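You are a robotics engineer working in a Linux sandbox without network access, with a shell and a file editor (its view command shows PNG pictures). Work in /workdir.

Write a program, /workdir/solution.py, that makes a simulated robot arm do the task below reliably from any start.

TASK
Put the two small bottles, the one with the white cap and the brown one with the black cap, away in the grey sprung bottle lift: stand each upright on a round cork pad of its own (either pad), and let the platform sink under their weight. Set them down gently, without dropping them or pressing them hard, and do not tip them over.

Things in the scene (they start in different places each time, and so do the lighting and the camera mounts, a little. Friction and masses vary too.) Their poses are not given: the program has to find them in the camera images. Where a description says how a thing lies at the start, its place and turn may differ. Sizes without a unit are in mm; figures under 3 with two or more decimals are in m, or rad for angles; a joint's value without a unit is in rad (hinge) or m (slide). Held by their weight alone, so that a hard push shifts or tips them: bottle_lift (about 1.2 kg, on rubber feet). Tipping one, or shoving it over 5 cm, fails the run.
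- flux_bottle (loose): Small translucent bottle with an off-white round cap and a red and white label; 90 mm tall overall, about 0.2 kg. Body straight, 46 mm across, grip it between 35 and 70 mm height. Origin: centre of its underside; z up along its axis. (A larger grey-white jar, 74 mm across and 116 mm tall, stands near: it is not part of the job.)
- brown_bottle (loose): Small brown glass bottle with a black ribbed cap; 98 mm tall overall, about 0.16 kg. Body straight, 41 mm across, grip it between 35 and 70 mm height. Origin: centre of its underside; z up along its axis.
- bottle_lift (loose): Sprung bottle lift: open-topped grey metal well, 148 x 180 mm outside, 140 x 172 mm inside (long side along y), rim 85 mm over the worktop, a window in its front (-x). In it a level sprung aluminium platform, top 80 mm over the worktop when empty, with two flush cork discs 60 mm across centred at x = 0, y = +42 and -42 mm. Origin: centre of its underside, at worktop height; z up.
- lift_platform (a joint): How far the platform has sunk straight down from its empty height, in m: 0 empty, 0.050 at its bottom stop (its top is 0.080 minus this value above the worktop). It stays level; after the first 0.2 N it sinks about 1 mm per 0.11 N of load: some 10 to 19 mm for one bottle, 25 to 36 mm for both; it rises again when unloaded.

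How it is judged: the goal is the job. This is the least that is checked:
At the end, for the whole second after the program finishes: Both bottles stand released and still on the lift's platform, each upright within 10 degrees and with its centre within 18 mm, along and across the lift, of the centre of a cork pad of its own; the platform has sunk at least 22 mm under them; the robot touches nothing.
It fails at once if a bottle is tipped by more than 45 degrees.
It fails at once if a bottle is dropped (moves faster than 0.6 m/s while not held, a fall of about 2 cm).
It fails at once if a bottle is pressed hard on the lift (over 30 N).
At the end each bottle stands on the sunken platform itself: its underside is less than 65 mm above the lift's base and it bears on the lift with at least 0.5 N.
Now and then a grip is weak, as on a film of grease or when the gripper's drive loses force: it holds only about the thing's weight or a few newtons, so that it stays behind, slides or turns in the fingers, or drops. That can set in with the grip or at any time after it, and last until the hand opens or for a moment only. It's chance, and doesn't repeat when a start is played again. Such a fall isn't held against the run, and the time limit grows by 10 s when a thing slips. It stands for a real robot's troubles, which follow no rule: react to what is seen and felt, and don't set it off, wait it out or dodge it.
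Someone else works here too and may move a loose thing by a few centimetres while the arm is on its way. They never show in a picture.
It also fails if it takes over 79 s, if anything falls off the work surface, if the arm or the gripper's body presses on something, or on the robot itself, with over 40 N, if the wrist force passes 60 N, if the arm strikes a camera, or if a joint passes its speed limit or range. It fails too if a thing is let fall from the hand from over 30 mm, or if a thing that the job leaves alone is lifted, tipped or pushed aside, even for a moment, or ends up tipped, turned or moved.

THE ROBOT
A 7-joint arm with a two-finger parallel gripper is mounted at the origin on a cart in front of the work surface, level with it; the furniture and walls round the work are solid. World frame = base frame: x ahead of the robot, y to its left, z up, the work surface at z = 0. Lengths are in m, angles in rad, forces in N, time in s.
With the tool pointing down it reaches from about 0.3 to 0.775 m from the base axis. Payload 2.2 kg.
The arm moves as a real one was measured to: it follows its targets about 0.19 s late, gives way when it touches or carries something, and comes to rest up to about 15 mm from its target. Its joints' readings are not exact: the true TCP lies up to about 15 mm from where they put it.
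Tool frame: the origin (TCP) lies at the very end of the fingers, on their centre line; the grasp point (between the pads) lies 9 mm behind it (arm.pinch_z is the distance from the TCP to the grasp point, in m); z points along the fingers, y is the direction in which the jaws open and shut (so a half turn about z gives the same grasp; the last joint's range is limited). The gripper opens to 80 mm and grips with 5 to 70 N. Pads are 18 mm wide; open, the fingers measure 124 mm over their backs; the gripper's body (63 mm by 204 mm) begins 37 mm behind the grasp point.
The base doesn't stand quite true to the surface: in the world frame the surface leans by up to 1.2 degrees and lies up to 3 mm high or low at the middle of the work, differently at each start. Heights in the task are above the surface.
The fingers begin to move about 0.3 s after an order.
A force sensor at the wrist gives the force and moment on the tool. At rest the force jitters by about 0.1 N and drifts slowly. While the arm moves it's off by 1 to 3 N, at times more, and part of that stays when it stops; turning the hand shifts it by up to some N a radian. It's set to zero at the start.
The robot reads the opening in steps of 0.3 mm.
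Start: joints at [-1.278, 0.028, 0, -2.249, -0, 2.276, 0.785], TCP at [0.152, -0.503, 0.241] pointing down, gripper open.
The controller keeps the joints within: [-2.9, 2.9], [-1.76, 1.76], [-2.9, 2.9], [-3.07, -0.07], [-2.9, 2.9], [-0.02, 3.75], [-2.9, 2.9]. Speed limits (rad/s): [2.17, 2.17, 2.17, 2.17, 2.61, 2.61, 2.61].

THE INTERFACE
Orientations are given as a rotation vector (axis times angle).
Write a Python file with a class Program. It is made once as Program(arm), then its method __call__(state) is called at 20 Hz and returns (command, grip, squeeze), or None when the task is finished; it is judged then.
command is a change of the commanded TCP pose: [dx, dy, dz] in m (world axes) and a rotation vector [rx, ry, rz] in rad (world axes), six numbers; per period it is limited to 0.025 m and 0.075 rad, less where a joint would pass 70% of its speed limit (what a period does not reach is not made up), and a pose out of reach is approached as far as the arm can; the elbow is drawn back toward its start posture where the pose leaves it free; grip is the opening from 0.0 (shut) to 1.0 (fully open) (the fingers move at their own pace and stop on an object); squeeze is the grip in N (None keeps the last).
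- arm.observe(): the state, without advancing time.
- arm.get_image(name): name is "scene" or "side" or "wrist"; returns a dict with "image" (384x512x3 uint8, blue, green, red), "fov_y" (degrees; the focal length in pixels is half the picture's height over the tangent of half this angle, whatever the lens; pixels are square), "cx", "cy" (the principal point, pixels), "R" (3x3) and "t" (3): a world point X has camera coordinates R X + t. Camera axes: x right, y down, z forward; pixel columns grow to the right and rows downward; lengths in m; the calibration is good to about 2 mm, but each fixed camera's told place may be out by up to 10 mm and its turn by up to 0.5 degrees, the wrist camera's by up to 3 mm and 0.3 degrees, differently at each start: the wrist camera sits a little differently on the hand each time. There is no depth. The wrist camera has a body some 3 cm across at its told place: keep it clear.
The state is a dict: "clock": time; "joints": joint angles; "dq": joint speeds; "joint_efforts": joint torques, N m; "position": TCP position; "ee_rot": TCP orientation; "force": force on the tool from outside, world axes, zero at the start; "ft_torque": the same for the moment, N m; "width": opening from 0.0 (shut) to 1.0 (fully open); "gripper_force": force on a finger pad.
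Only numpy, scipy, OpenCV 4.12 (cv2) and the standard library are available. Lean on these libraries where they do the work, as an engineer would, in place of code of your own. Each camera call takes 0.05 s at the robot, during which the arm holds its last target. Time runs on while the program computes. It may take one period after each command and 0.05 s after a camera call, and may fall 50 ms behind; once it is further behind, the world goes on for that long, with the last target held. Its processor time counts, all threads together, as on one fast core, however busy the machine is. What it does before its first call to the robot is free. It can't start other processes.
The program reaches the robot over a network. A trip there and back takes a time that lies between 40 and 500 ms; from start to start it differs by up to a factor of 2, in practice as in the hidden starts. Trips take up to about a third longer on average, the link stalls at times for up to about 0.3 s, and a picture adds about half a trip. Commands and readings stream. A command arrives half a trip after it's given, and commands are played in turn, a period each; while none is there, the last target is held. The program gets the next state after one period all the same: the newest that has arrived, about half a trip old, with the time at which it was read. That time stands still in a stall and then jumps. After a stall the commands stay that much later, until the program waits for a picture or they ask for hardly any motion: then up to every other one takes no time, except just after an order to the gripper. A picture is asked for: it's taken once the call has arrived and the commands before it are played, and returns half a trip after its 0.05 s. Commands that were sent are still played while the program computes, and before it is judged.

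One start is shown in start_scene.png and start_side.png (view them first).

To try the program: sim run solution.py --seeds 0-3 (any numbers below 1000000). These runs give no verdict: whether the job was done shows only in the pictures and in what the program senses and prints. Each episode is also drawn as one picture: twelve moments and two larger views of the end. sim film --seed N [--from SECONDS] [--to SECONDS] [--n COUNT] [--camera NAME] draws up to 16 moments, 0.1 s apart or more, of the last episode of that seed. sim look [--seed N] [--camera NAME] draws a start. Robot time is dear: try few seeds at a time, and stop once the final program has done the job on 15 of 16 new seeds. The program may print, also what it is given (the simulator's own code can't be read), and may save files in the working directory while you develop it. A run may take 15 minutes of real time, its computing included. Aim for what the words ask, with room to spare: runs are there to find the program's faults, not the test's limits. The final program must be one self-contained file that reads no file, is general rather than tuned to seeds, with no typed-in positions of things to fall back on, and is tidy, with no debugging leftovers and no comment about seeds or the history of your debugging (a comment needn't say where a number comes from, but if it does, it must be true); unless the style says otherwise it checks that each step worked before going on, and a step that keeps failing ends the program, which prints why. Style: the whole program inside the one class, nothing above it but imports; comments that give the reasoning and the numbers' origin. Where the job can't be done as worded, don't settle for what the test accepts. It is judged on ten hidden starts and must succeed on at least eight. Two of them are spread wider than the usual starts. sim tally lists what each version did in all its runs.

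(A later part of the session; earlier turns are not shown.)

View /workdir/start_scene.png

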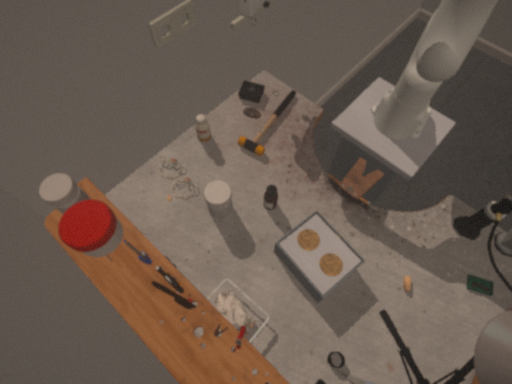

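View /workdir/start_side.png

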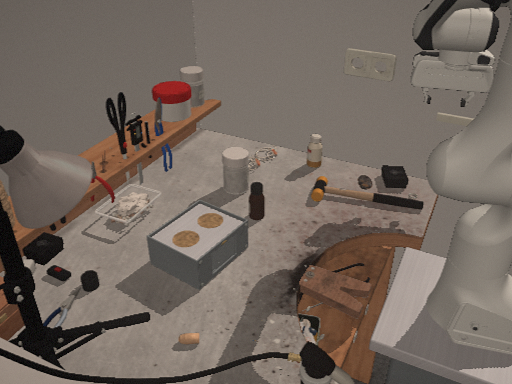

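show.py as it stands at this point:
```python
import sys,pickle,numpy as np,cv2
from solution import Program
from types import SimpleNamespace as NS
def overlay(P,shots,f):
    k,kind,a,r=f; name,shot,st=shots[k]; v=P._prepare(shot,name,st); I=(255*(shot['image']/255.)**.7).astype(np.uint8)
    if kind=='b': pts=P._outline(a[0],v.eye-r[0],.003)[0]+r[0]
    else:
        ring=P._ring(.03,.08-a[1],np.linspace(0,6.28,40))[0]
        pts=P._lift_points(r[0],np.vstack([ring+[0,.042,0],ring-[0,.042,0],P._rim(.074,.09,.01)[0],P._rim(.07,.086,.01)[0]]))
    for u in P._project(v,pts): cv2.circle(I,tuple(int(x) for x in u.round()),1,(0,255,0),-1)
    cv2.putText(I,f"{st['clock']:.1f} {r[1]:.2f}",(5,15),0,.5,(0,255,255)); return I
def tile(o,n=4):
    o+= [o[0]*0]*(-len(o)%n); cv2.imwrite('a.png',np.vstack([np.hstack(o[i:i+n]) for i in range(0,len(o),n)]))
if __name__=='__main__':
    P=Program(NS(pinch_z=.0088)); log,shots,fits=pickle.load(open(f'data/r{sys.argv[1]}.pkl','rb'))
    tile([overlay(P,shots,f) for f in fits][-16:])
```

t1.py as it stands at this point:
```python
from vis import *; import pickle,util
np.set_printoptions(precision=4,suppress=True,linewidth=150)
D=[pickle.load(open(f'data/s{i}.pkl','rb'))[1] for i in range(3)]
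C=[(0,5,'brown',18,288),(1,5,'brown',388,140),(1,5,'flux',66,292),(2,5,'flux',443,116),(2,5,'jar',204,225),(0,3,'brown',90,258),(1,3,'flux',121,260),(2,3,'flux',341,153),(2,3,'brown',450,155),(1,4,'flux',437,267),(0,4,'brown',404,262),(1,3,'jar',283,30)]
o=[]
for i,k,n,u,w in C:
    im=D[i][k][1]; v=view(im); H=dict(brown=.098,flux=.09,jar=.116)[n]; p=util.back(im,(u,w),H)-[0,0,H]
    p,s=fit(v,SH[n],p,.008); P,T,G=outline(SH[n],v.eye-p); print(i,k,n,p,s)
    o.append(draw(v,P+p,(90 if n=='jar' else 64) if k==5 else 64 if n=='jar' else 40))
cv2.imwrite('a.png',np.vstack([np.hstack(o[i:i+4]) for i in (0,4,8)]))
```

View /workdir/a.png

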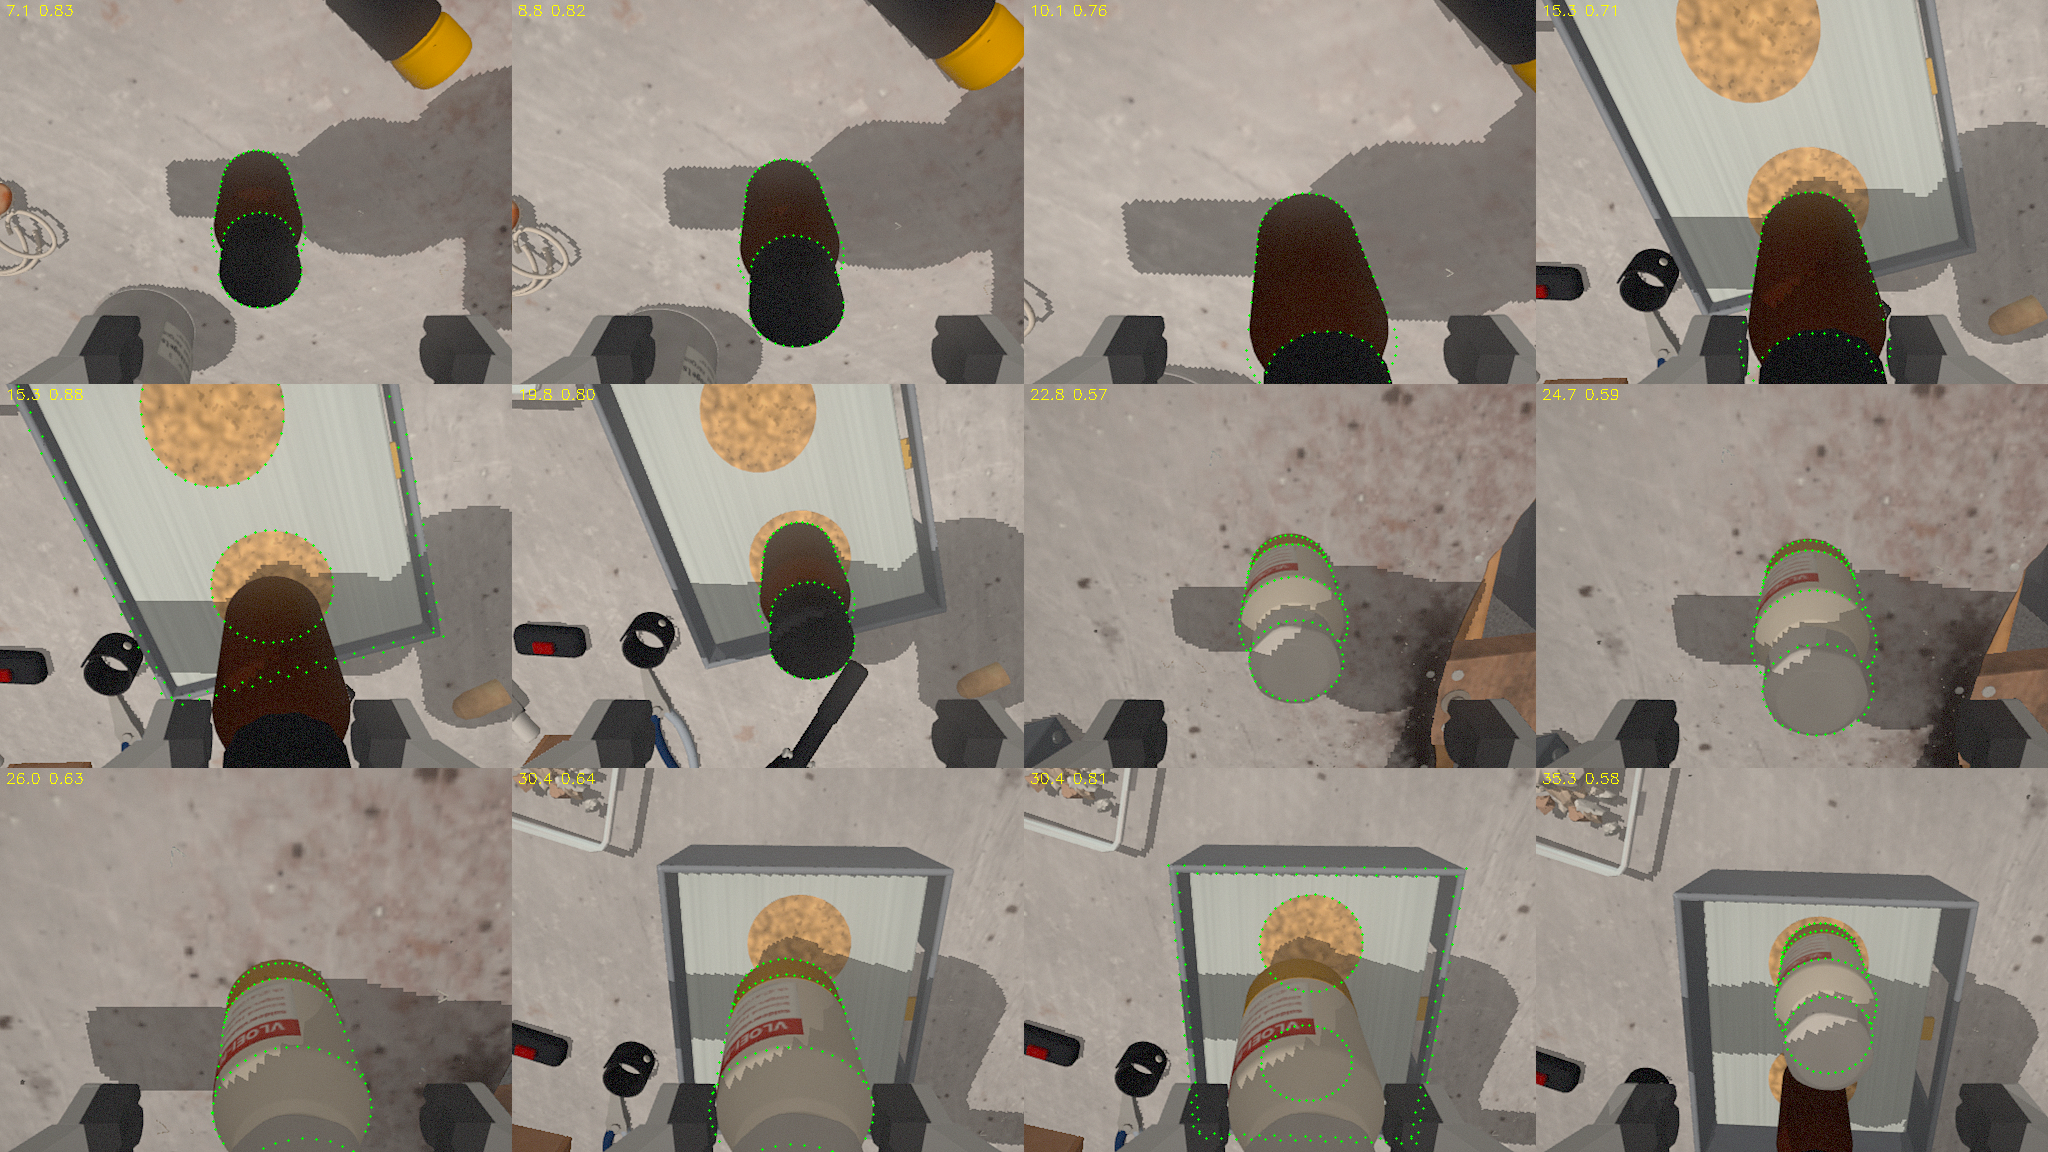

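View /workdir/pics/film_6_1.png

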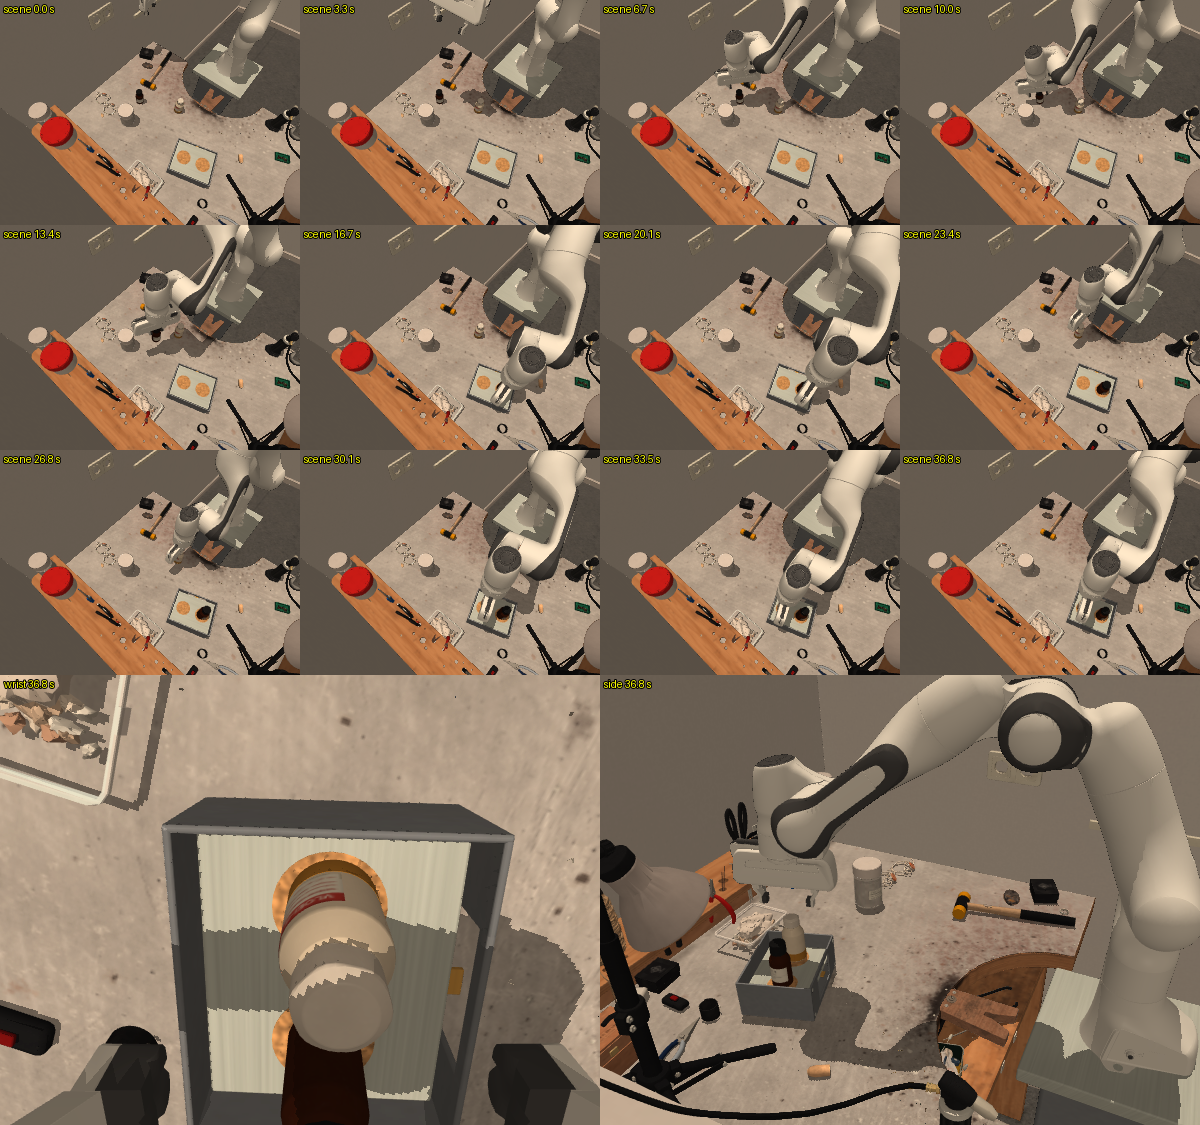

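```bash
cd /workdir; cat > cal.py <<'E'
from show import *
np.set_printoptions(precision=4,suppress=True,linewidth=150)
P=Program(NS(pinch_z=.0088)); o=[]
for run in (0,1):
    log,shots,fits=pickle.load(open(f'data/r{run}.pkl','rb'))
    for k,kind,a,r in fits:
        if kind=='b' and a[0]=='flux' and a[2]!=0.009 or (kind=='b' and a[0]=='flux' and len(o)%4 in (1,2)):
            name,shot,st=shots[k]; v=P._prepare(shot,name,st); c=P._project(v,r[0]+[0,0,.05]).round().astype(int); h=110
            I=cv2.copyMakeBorder(shot['image'],h,h,h,h,0)[c[1]:c[1]+2*h,c[0]:c[0]+2*h]; I=np.clip((I-20.)*2,0,255).astype(np.uint8)
            o.append(cv2.resize(I,(480,480),interpolation=cv2.INTER_CUBIC))
tile(o)
E
python3 cal.py
```

View /workdir/a.png

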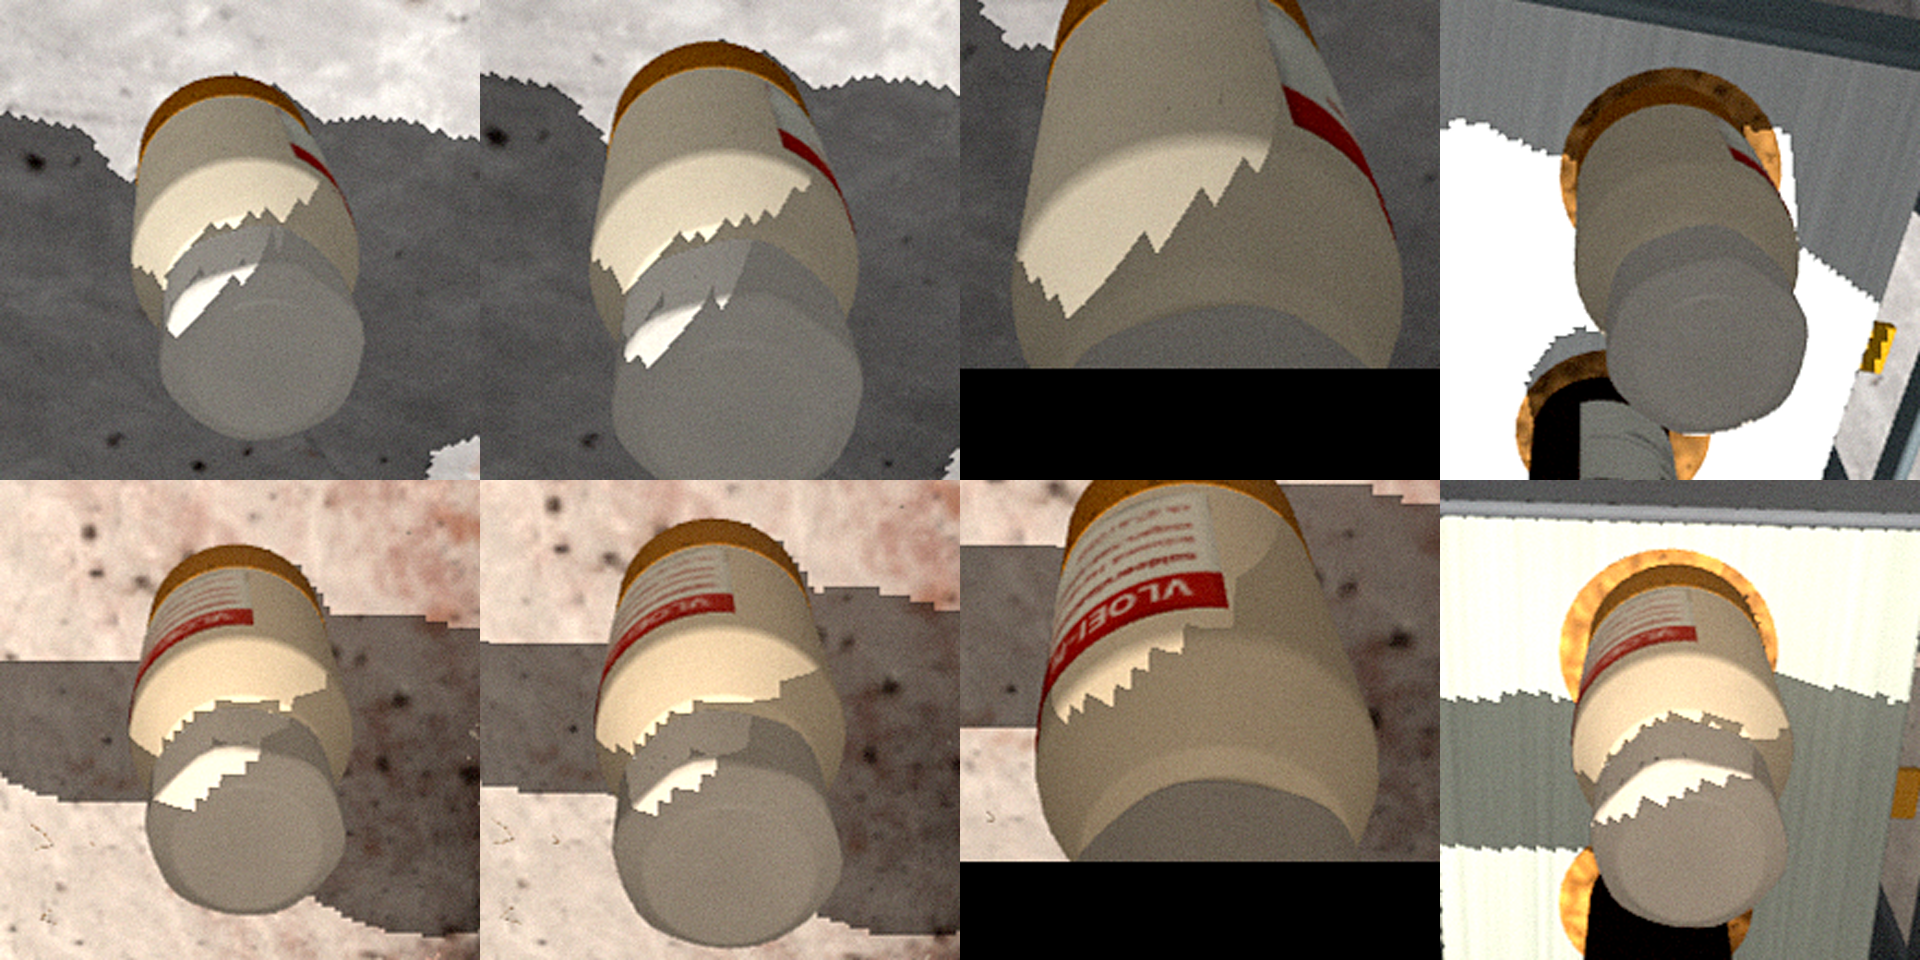

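```bash
cd /workdir; cat > cal.py <<'E'
from show import *
from scipy.optimize import least_squares
from scipy.spatial.transform import Rotation as Rot
np.set_printoptions(precision=4,suppress=True,linewidth=150)
P=Program(NS(pinch_z=.0088)); o=[]
runs=[int(a) for a in sys.argv[1:]]
def shape(name,q):
    if name=='flux':
        r,za,zb,rc,z0,z1=q
        return dict(drums=[(r,0,zb),(rc,z0,z1)],rings=[(r,0,1),(r,za,1),(r,zb,0),(rc,z0,1),(rc,z1,-1)])
    r,zb,rc,z0,z1=q
    return dict(drums=[(r,0,zb),(rc,z0,z1)],rings=[(r,0,1),(r,zb,-1),(rc,z0,1),(rc,z1,-1)])
def parts(sh,eye,eye0=None,sh0=None):
    # same sampling as sh0/eye0, geometry of sh/eye
    d0,b0=np.hypot(*eye0[:2]),np.arctan2(eye0[1],eye0[0]); d,b=np.hypot(*eye[:2]),np.arctan2(eye[1],eye[0]); pc=[]
    for (r,z,s),(r0,_,_) in zip(sh['rings'],sh0['rings']):
        a=np.linspace(0,6.28,70); pc.append(P._ring(r,z,a[s*(d0*np.cos(a-b0)-r0)>=0]))
    for r,lo,hi in sh['drums']:
        f=P._ring(r,0,b+np.array([-1,1])*np.arccos(min(r/d,1)))[0]
        for z in np.linspace(lo,hi,int(12*(sh0['drums'][0][2] if lo==0 else .015)/.06)+2)[1:-1]: pc.append((f+[0,0,z],np.array([P.UP,P.UP])))
    return [np.vstack(x) for x in zip(*pc)]
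for name,q in (('flux',[.0228,.017,.062,.017,.077,.089]),('brown',[.0205,.062,.015,.076,.097])):
    q=np.array(q); groups=[]; poses=[]
    for run in runs:
        log,shots,fits=pickle.load(open(f'data/r{run}.pkl','rb'))
        F=[f for f in fits if f[1]=='b' and f[2][0]==name][:3]
        groups.append([P._prepare(shots[f[0]][1],'wrist',shots[f[0]][2]) for f in F]); poses.append(np.r_[F[2][3][0],0,0])
        for v,f in zip(groups[-1],F): v.img=shots[f[0]][1]['image']
    x=np.r_[q,np.ravel(poses)]; n=len(q)
    def model(x,g,v,x0):
        p=x[n+5*g:n+5*g+5]; R=Rot.from_rotvec([p[3],p[4],0]); p0=x0[n+5*g:n+5*g+5]
        pts,t=parts(shape(name,x[:n]),R.inv().apply(v.eye-p[:3]),v.eye-p0[:3],shape(name,x0[:n])); return R.apply(pts)+p[:3],R.apply(t)
    for reach in (9,7,5,4,3,2,2):
        obs=[]; x0=x.copy()
        for g,G in enumerate(groups):
            for v in G:
                px,nr=P._normals(v,*model(x,g,v,x0)); off=np.arange(-reach,reach+.01,.25); pr=(px[:,None]+off[:,None]*nr[:,None]).astype(np.float32)
                xx,yy,xy=cv2.split(cv2.remap(v.tensor,pr,None,cv2.INTER_CUBIC)); e=xx*nr[:,:1]**2+yy*nr[:,1:]**2+2*xy*nr[:,:1]*nr[:,1:]
                i=np.arange(len(px)); k=e.argmax(1); ok=(k>0)&(k<len(off)-1)&(e[i,k]>np.maximum(.01**2,.85*(xx+yy)[i,k])); obs.append((g,v,pr[i,k],nr,ok))
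        f=lambda x:np.concatenate([((P._project(v,model(x,g,v,x0)[0])-e)*nr).sum(1)[ok] for g,v,e,nr,ok in obs]+[x[n:].reshape(-1,5)[:,3:].ravel()*60])
        x=least_squares(f,x,loss='cauchy',f_scale=reach/4,x_scale=.001,max_nfev=15).x
    print(name,x[:n],np.median(abs(f(x)))); print(x[n:].reshape(-1,5))
    for g,v,e,nr,ok in obs[:6]:
        u=P._project(v,model(x,g,v,x0)[0]); c=u.mean(0).round().astype(int); h=110
        I=cv2.copyMakeBorder(v.img,h,h,h,h,0)[c[1]:c[1]+2*h,c[0]:c[0]+2*h]; I=cv2.resize(np.clip(I*1.7,0,255).astype(np.uint8),(440,440),interpolation=cv2.INTER_CUBIC)
        for w in (u-c+h)*2+.5: cv2.circle(I,tuple(int(a) for a in w.round()),1,(0,255,0),-1)
        o.append(I)
tile(o,3)
E
python3 cal.py 0 1
```

View /workdir/a.png

```text
flux [0.0217 0.0174 0.057  0.0156 0.0701 0.0886] 0.5772755508648423
[[ 0.6982 -0.1371  0.0185  0.0469 -0.0479]
 [ 0.4435 -0.0684  0.0175 -0.0391  0.003 ]]
brown [0.0197 0.0522 0.0149 0.0679 0.0879] 0.4002788756569583
[[ 0.4473 -0.032   0.0196  0.002  -0.0188]
 [ 0.5288 -0.2673  0.0169 -0.0341  0.0206]]
```

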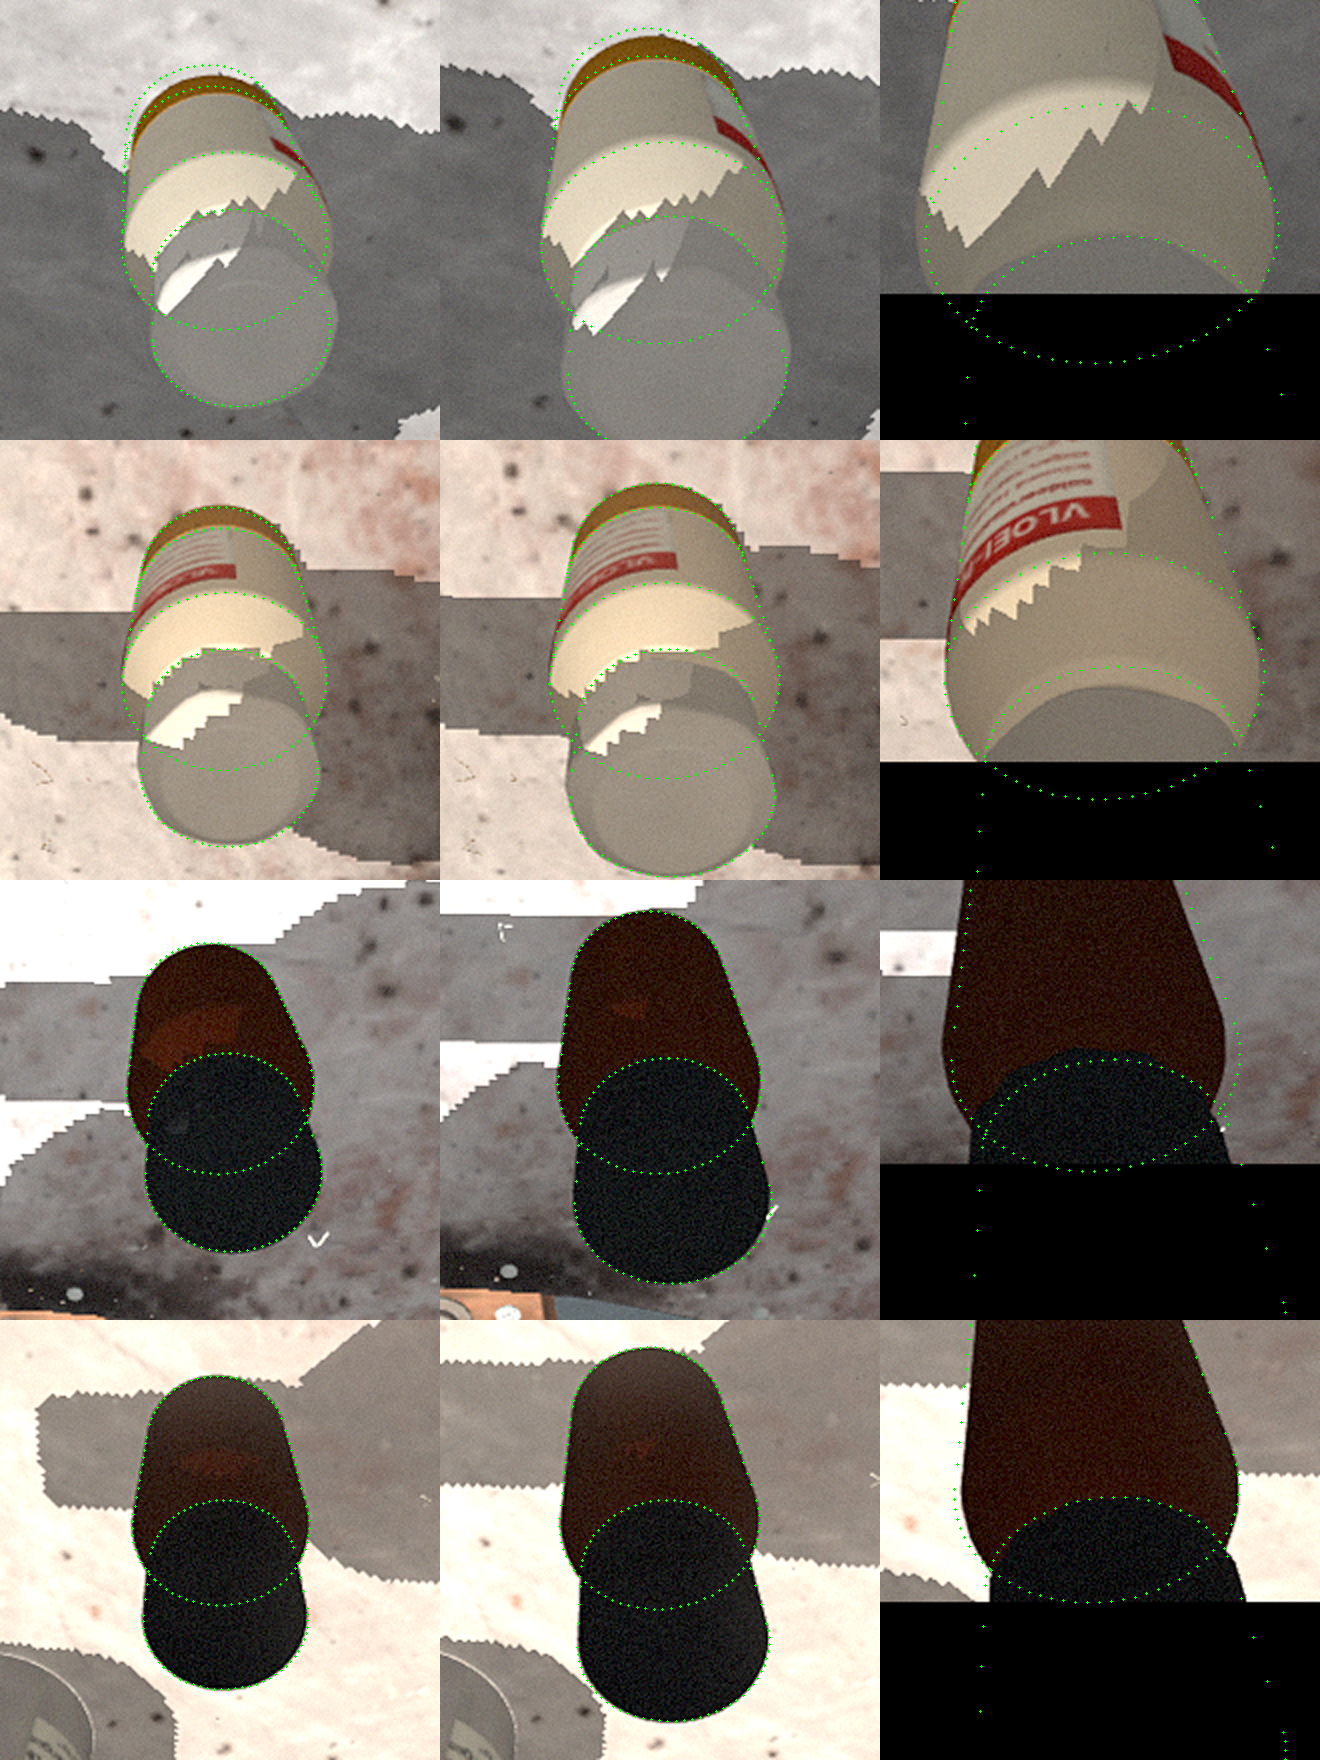

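```bash
cd /workdir; cat > cal2.py <<'E'
from show import *
from scipy.optimize import least_squares
from scipy.spatial.transform import Rotation as Rot
np.set_printoptions(precision=4,suppress=True,linewidth=150)
P=Program(NS(pinch_z=.0088)); o=[]
def edges(v,px,nr,reach):
    off=np.arange(-reach,reach+.01,.25); pr=(px[:,None]+off[:,None]*nr[:,None]).astype(np.float32)
    xx,yy,xy=cv2.split(cv2.remap(v.tensor,pr,None,cv2.INTER_CUBIC)); e=xx*nr[:,:1]**2+yy*nr[:,1:]**2+2*xy*nr[:,:1]*nr[:,1:]
    i=np.arange(len(px)); k=e.argmax(1); return pr[i,k],(k>0)&(k<len(off)-1)&(e[i,k]>np.maximum(.01**2,.85*(xx+yy)[i,k]))
if __name__=='__main__':
  for i in range(3):
    D=pickle.load(open(f'data/s{i}.pkl','rb'))[1]
  for run in (0,1):
    log,shots,fits=pickle.load(open(f'data/r{run}.pkl','rb'))
    for k,kind,a,r in fits:
        if kind!='l': continue
        name,shot,st=shots[k]; v=P._prepare(shot,name,st)
        ring,ar=P._ring(.03,.08,np.linspace(0,6.28,60))
        pcs=[(ring+[0,.042,0],ar),(ring-[0,.042,0],ar),P._rim(.074,.09,.004)]
        pts,tg=[np.vstack(x) for x in zip(*pcs)]; ispad=np.arange(len(pts))<120
        def pj(x):
            R=Rot.from_rotvec([x[4],x[5],0])*Rot.from_rotvec([0,0,x[3]]); X=R.apply(pts-np.outer(ispad,[0,0,a[1]])-[0,0,.08])+x[:3]+[0,0,.08]; u,n=P._normals(v,X,R.apply(tg))
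            c=np.array([shot['cx'],shot['cy']]); d=(u-c)/397; return c+397*d*(1+x[6]*(d*d).sum(1,keepdims=True)),n
        x=np.r_[r[0],0,0,0]
        for reach in (4,3,3,2):
            u,n=pj(x); e,ok=edges(v,u,n,reach); f=lambda x:((pj(x)[0]-e)*n).sum(1)[ok]
            x=least_squares(f,x,loss='cauchy',f_scale=.5).x
        print(r[0],x,ok.sum(),np.median(abs(f(x))))
        I=cv2.resize((255*(shot['image']/255.)**.7).astype(np.uint8),None,fx=2,fy=2)
        for w in pj(x)[0]*2+.5: cv2.circle(I,tuple(int(a) for a in w.round()),1,(0,255,0),-1)
        o.append(I)
  tile(o,2)
E
python3 cal2.py
```

View /workdir/a.png

```text
[ 0.642   0.1029  0.013  -0.3302] [ 0.642   0.1028  0.0128 -0.3296 -0.0156 -0.0311 -0.0052] 151 0.23468857757344988
[ 0.6419  0.1025  0.0106 -0.3308] [ 0.6413  0.1027  0.011  -0.3333 -0.015  -0.0392 -0.0065] 142 0.21928888815208736
[0.6476 0.1469 0.0035 0.3266] [ 0.6475  0.1468  0.004   0.3222 -0.0262  0.0001 -0.0091] 158 0.23597024090723506
[0.6452 0.1455 0.0029 0.3191] [ 0.6452  0.1453  0.0023  0.3202 -0.0175 -0.0005 -0.0228] 142 0.24093156952957082
```

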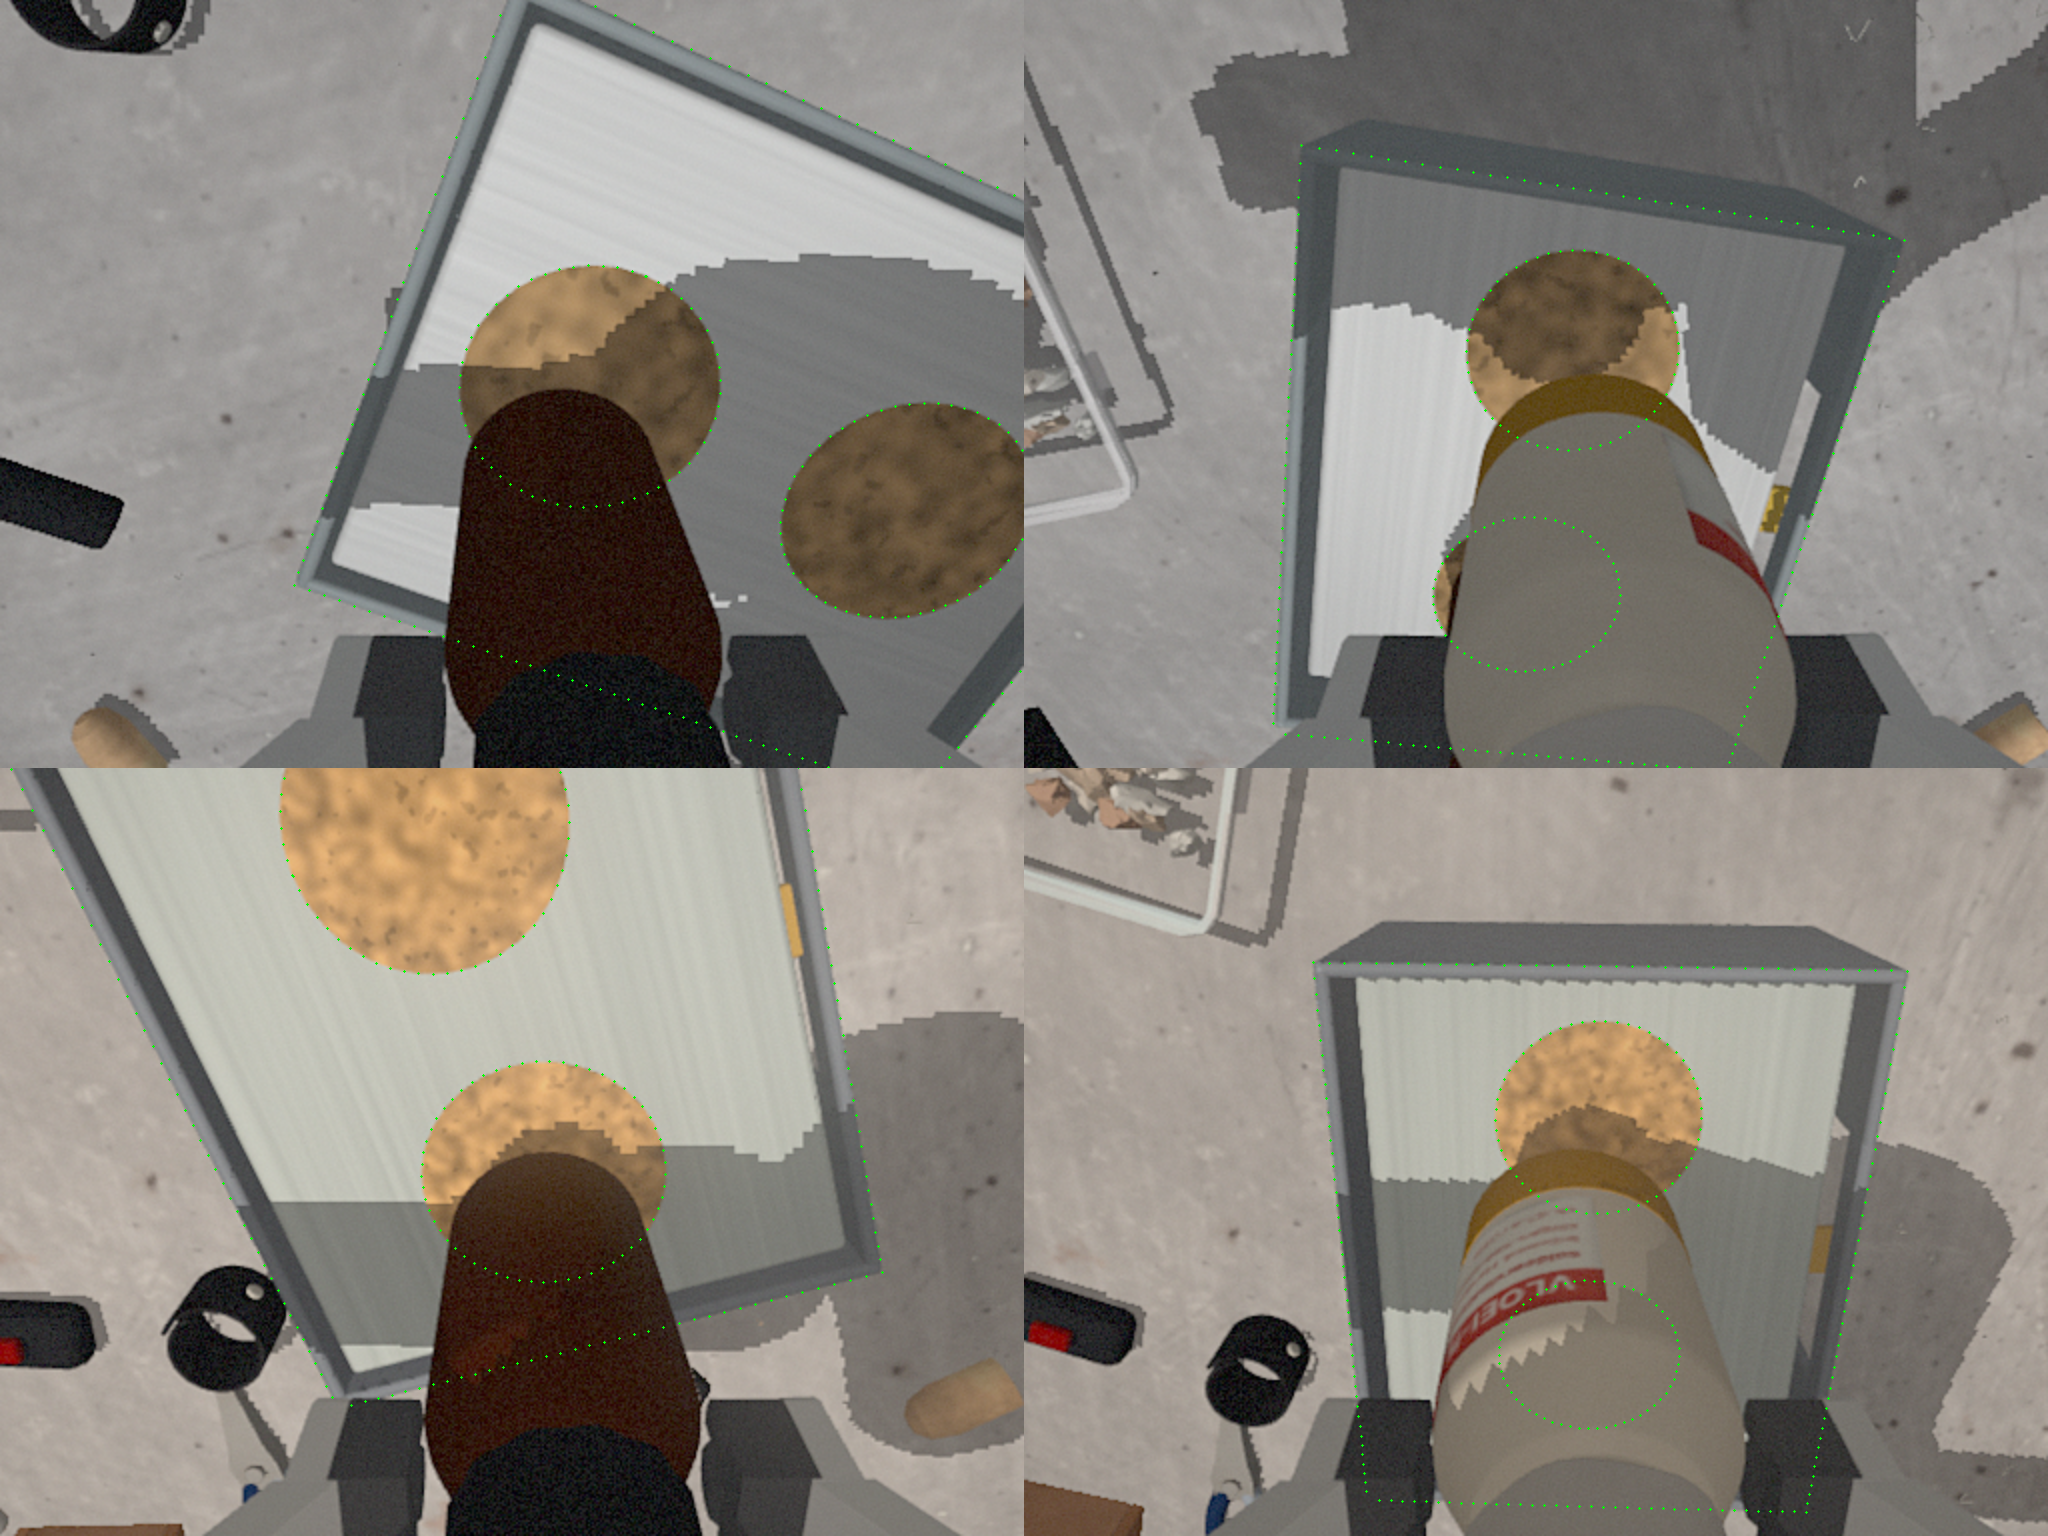

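```bash
cd /workdir; cat > cal.py <<'E'
from cal2 import *
runs=[int(a) for a in sys.argv[1:]]
def shape(name,q):
    if name=='flux':
        r=.023; rb,za,zb,rc,z0,z1=q; 
        return dict(drums=[(r,0,zb),(rc,z0,z1)],rings=[(rb,0.001,1),(r,za,1),(r,zb,0),(rc,z0,1),(rc,z1,-1)])
    r=.0205; rb,zb,rc,z0,z1=q
    return dict(drums=[(r,0,zb),(rc,z0,z1)],rings=[(rb,0.001,1),(r,zb,-1),(rc,z0,1),(rc,z1,-1)])
def parts(sh,eye,eye0=None,sh0=None):
    d0,b0=np.hypot(*eye0[:2]),np.arctan2(eye0[1],eye0[0]); d,b=np.hypot(*eye[:2]),np.arctan2(eye[1],eye[0]); pc=[]
    for k,((r,z,s),(r0,_,_)) in enumerate(zip(sh['rings'],sh0['rings'])):
        a=np.linspace(0,6.28,70); m=s*(d0*np.cos(a-b0)-r0)>=0
        if s<=0 and r0>.02: m&=np.cos(a-b0)>-.2
        pc.append(P._ring(r,z,a[m]))
    for r,lo,hi in sh['drums']:
        f=P._ring(r,0,b+np.array([-1,1])*np.arccos(min(r/d,1)))[0]
        for z in np.linspace(lo,hi,(14 if lo==0 else 4)+2)[1:-1]: pc.append((f+[0,0,z],np.array([P.UP,P.UP])))
    return [np.vstack(x) for x in zip(*pc)]
TILT={0:(-.015,-.035),1:(-.022,0)}
for name,q in (('flux',[.0228,.017,.060,.017,.075,.088]),('brown',[.0205,.060,.0157,.076,.096])):
    q=np.array(q); V=[]; poses=[]; prior=[]
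    for run in runs:
        log,shots,fits=pickle.load(open(f'data/r{run}.pkl','rb'))
        for j,f in enumerate([f for f in fits if f[1]=='b' and f[2][0]==name]):
            v=P._prepare(shots[f[0]][1],'wrist',shots[f[0]][2]); v.img=shots[f[0]][1]['image']; V.append(v); p=f[3][0].copy()
            prior.append(TILT[run]); poses.append(np.r_[p[:2]+[-.045*TILT[run][1],.045*TILT[run][0]],p[2],TILT[run]])
    x=np.r_[q,np.ravel(poses)]; n=len(q); prior=np.array(prior)
    def model(x,g,v,x0):
        p=x[n+5*g:n+5*g+5]; R=Rot.from_rotvec([p[3],p[4],0]); p0=x0[n+5*g:n+5*g+5]
        pts,t=parts(shape(name,x[:n]),R.inv().apply(v.eye-p[:3]),v.eye-p0[:3],shape(name,x0[:n])); return R.apply(pts)+p[:3],R.apply(t)
    for reach in (7,6,5,4,3,2,2):
        obs=[]; x0=x.copy()
        for g,v in enumerate(V):
            px,nr=P._normals(v,*model(x,g,v,x0)); e,ok=edges(v,px,nr,reach); obs.append((g,v,e,nr,ok))
        f=lambda x:np.concatenate([((P._project(v,model(x,g,v,x0)[0])-e)*nr).sum(1)[ok] for g,v,e,nr,ok in obs]+[(x[n:].reshape(-1,5)[:,3:]-prior).ravel()*40]*5+[[(x[n-1]-q[-1])*1000]]*30)
        x=least_squares(f,x,loss='cauchy',f_scale=reach/4,x_scale=.001,max_nfev=8).x
    print(name,x[:n],np.median(abs(f(x)))); print(x[n:].reshape(-1,5))
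    for g,v,e,nr,ok in obs[:10]:
        u=P._project(v,model(x,g,v,x0)[0]); c=np.median(u,0).round().astype(int); h=100
        I=cv2.copyMakeBorder(v.img,h,h,h,h,0)[c[1]:c[1]+2*h,c[0]:c[0]+2*h]; I=cv2.resize(np.clip(I*1.7,0,255).astype(np.uint8),(400,400),interpolation=cv2.INTER_CUBIC)
        for w in (u-c+h)*2+.5: cv2.circle(I,tuple(int(a) for a in w.round()),1,(0,255,0),-1)
        o.append(I)
tile(o,5)
E
python3 cal.py 0 1
```

View /workdir/a.png

```text
flux [0.0228 0.0193 0.0602 0.0166 0.0755 0.0931] 0.2757339981178799
[[ 0.6951 -0.143   0.0094  0.0064 -0.0274]
 [ 0.6952 -0.1418  0.0104  0.0061 -0.0303]
 [ 0.6954 -0.1399  0.0109  0.0038 -0.0245]
 [ 0.6274  0.0632  0.1498 -0.0178  0.0164]
 [ 0.6301  0.0591  0.0618 -0.0471 -0.0178]
 [ 0.4428 -0.0653  0.006  -0.0527  0.005 ]
 [ 0.443  -0.0647  0.0069 -0.0522  0.0043]
 [ 0.4428 -0.063   0.0066 -0.0257  0.0081]
 [ 0.6649  0.1131  0.1346 -0.0099 -0.0269]
 [ 0.6582  0.1014  0.0565 -0.0577 -0.0141]]
brown [0.0205 0.0571 0.0153 0.0751 0.0959] 0.22804585919760462
[[ 0.4441 -0.0329  0.0086 -0.0035 -0.001 ]
 [ 0.444  -0.0324  0.0088 -0.0021 -0.0006]
 [ 0.4439 -0.031   0.009  -0.0001  0.001 ]
 [ 0.643   0.1492  0.1102  0.0124 -0.0128]
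 [ 0.6586  0.1377  0.0809 -0.0131 -0.0086]
 [ 0.5309 -0.2649  0.0053 -0.0216  0.0109]
 [ 0.5309 -0.2642  0.0055 -0.0203  0.0112]
 [ 0.5314 -0.2626  0.0059 -0.0166  0.0086]
 [ 0.6339  0.1884  0.111  -0.0062 -0.0237]
 [ 0.6353  0.1822  0.073  -0.0165 -0.0021]]
```

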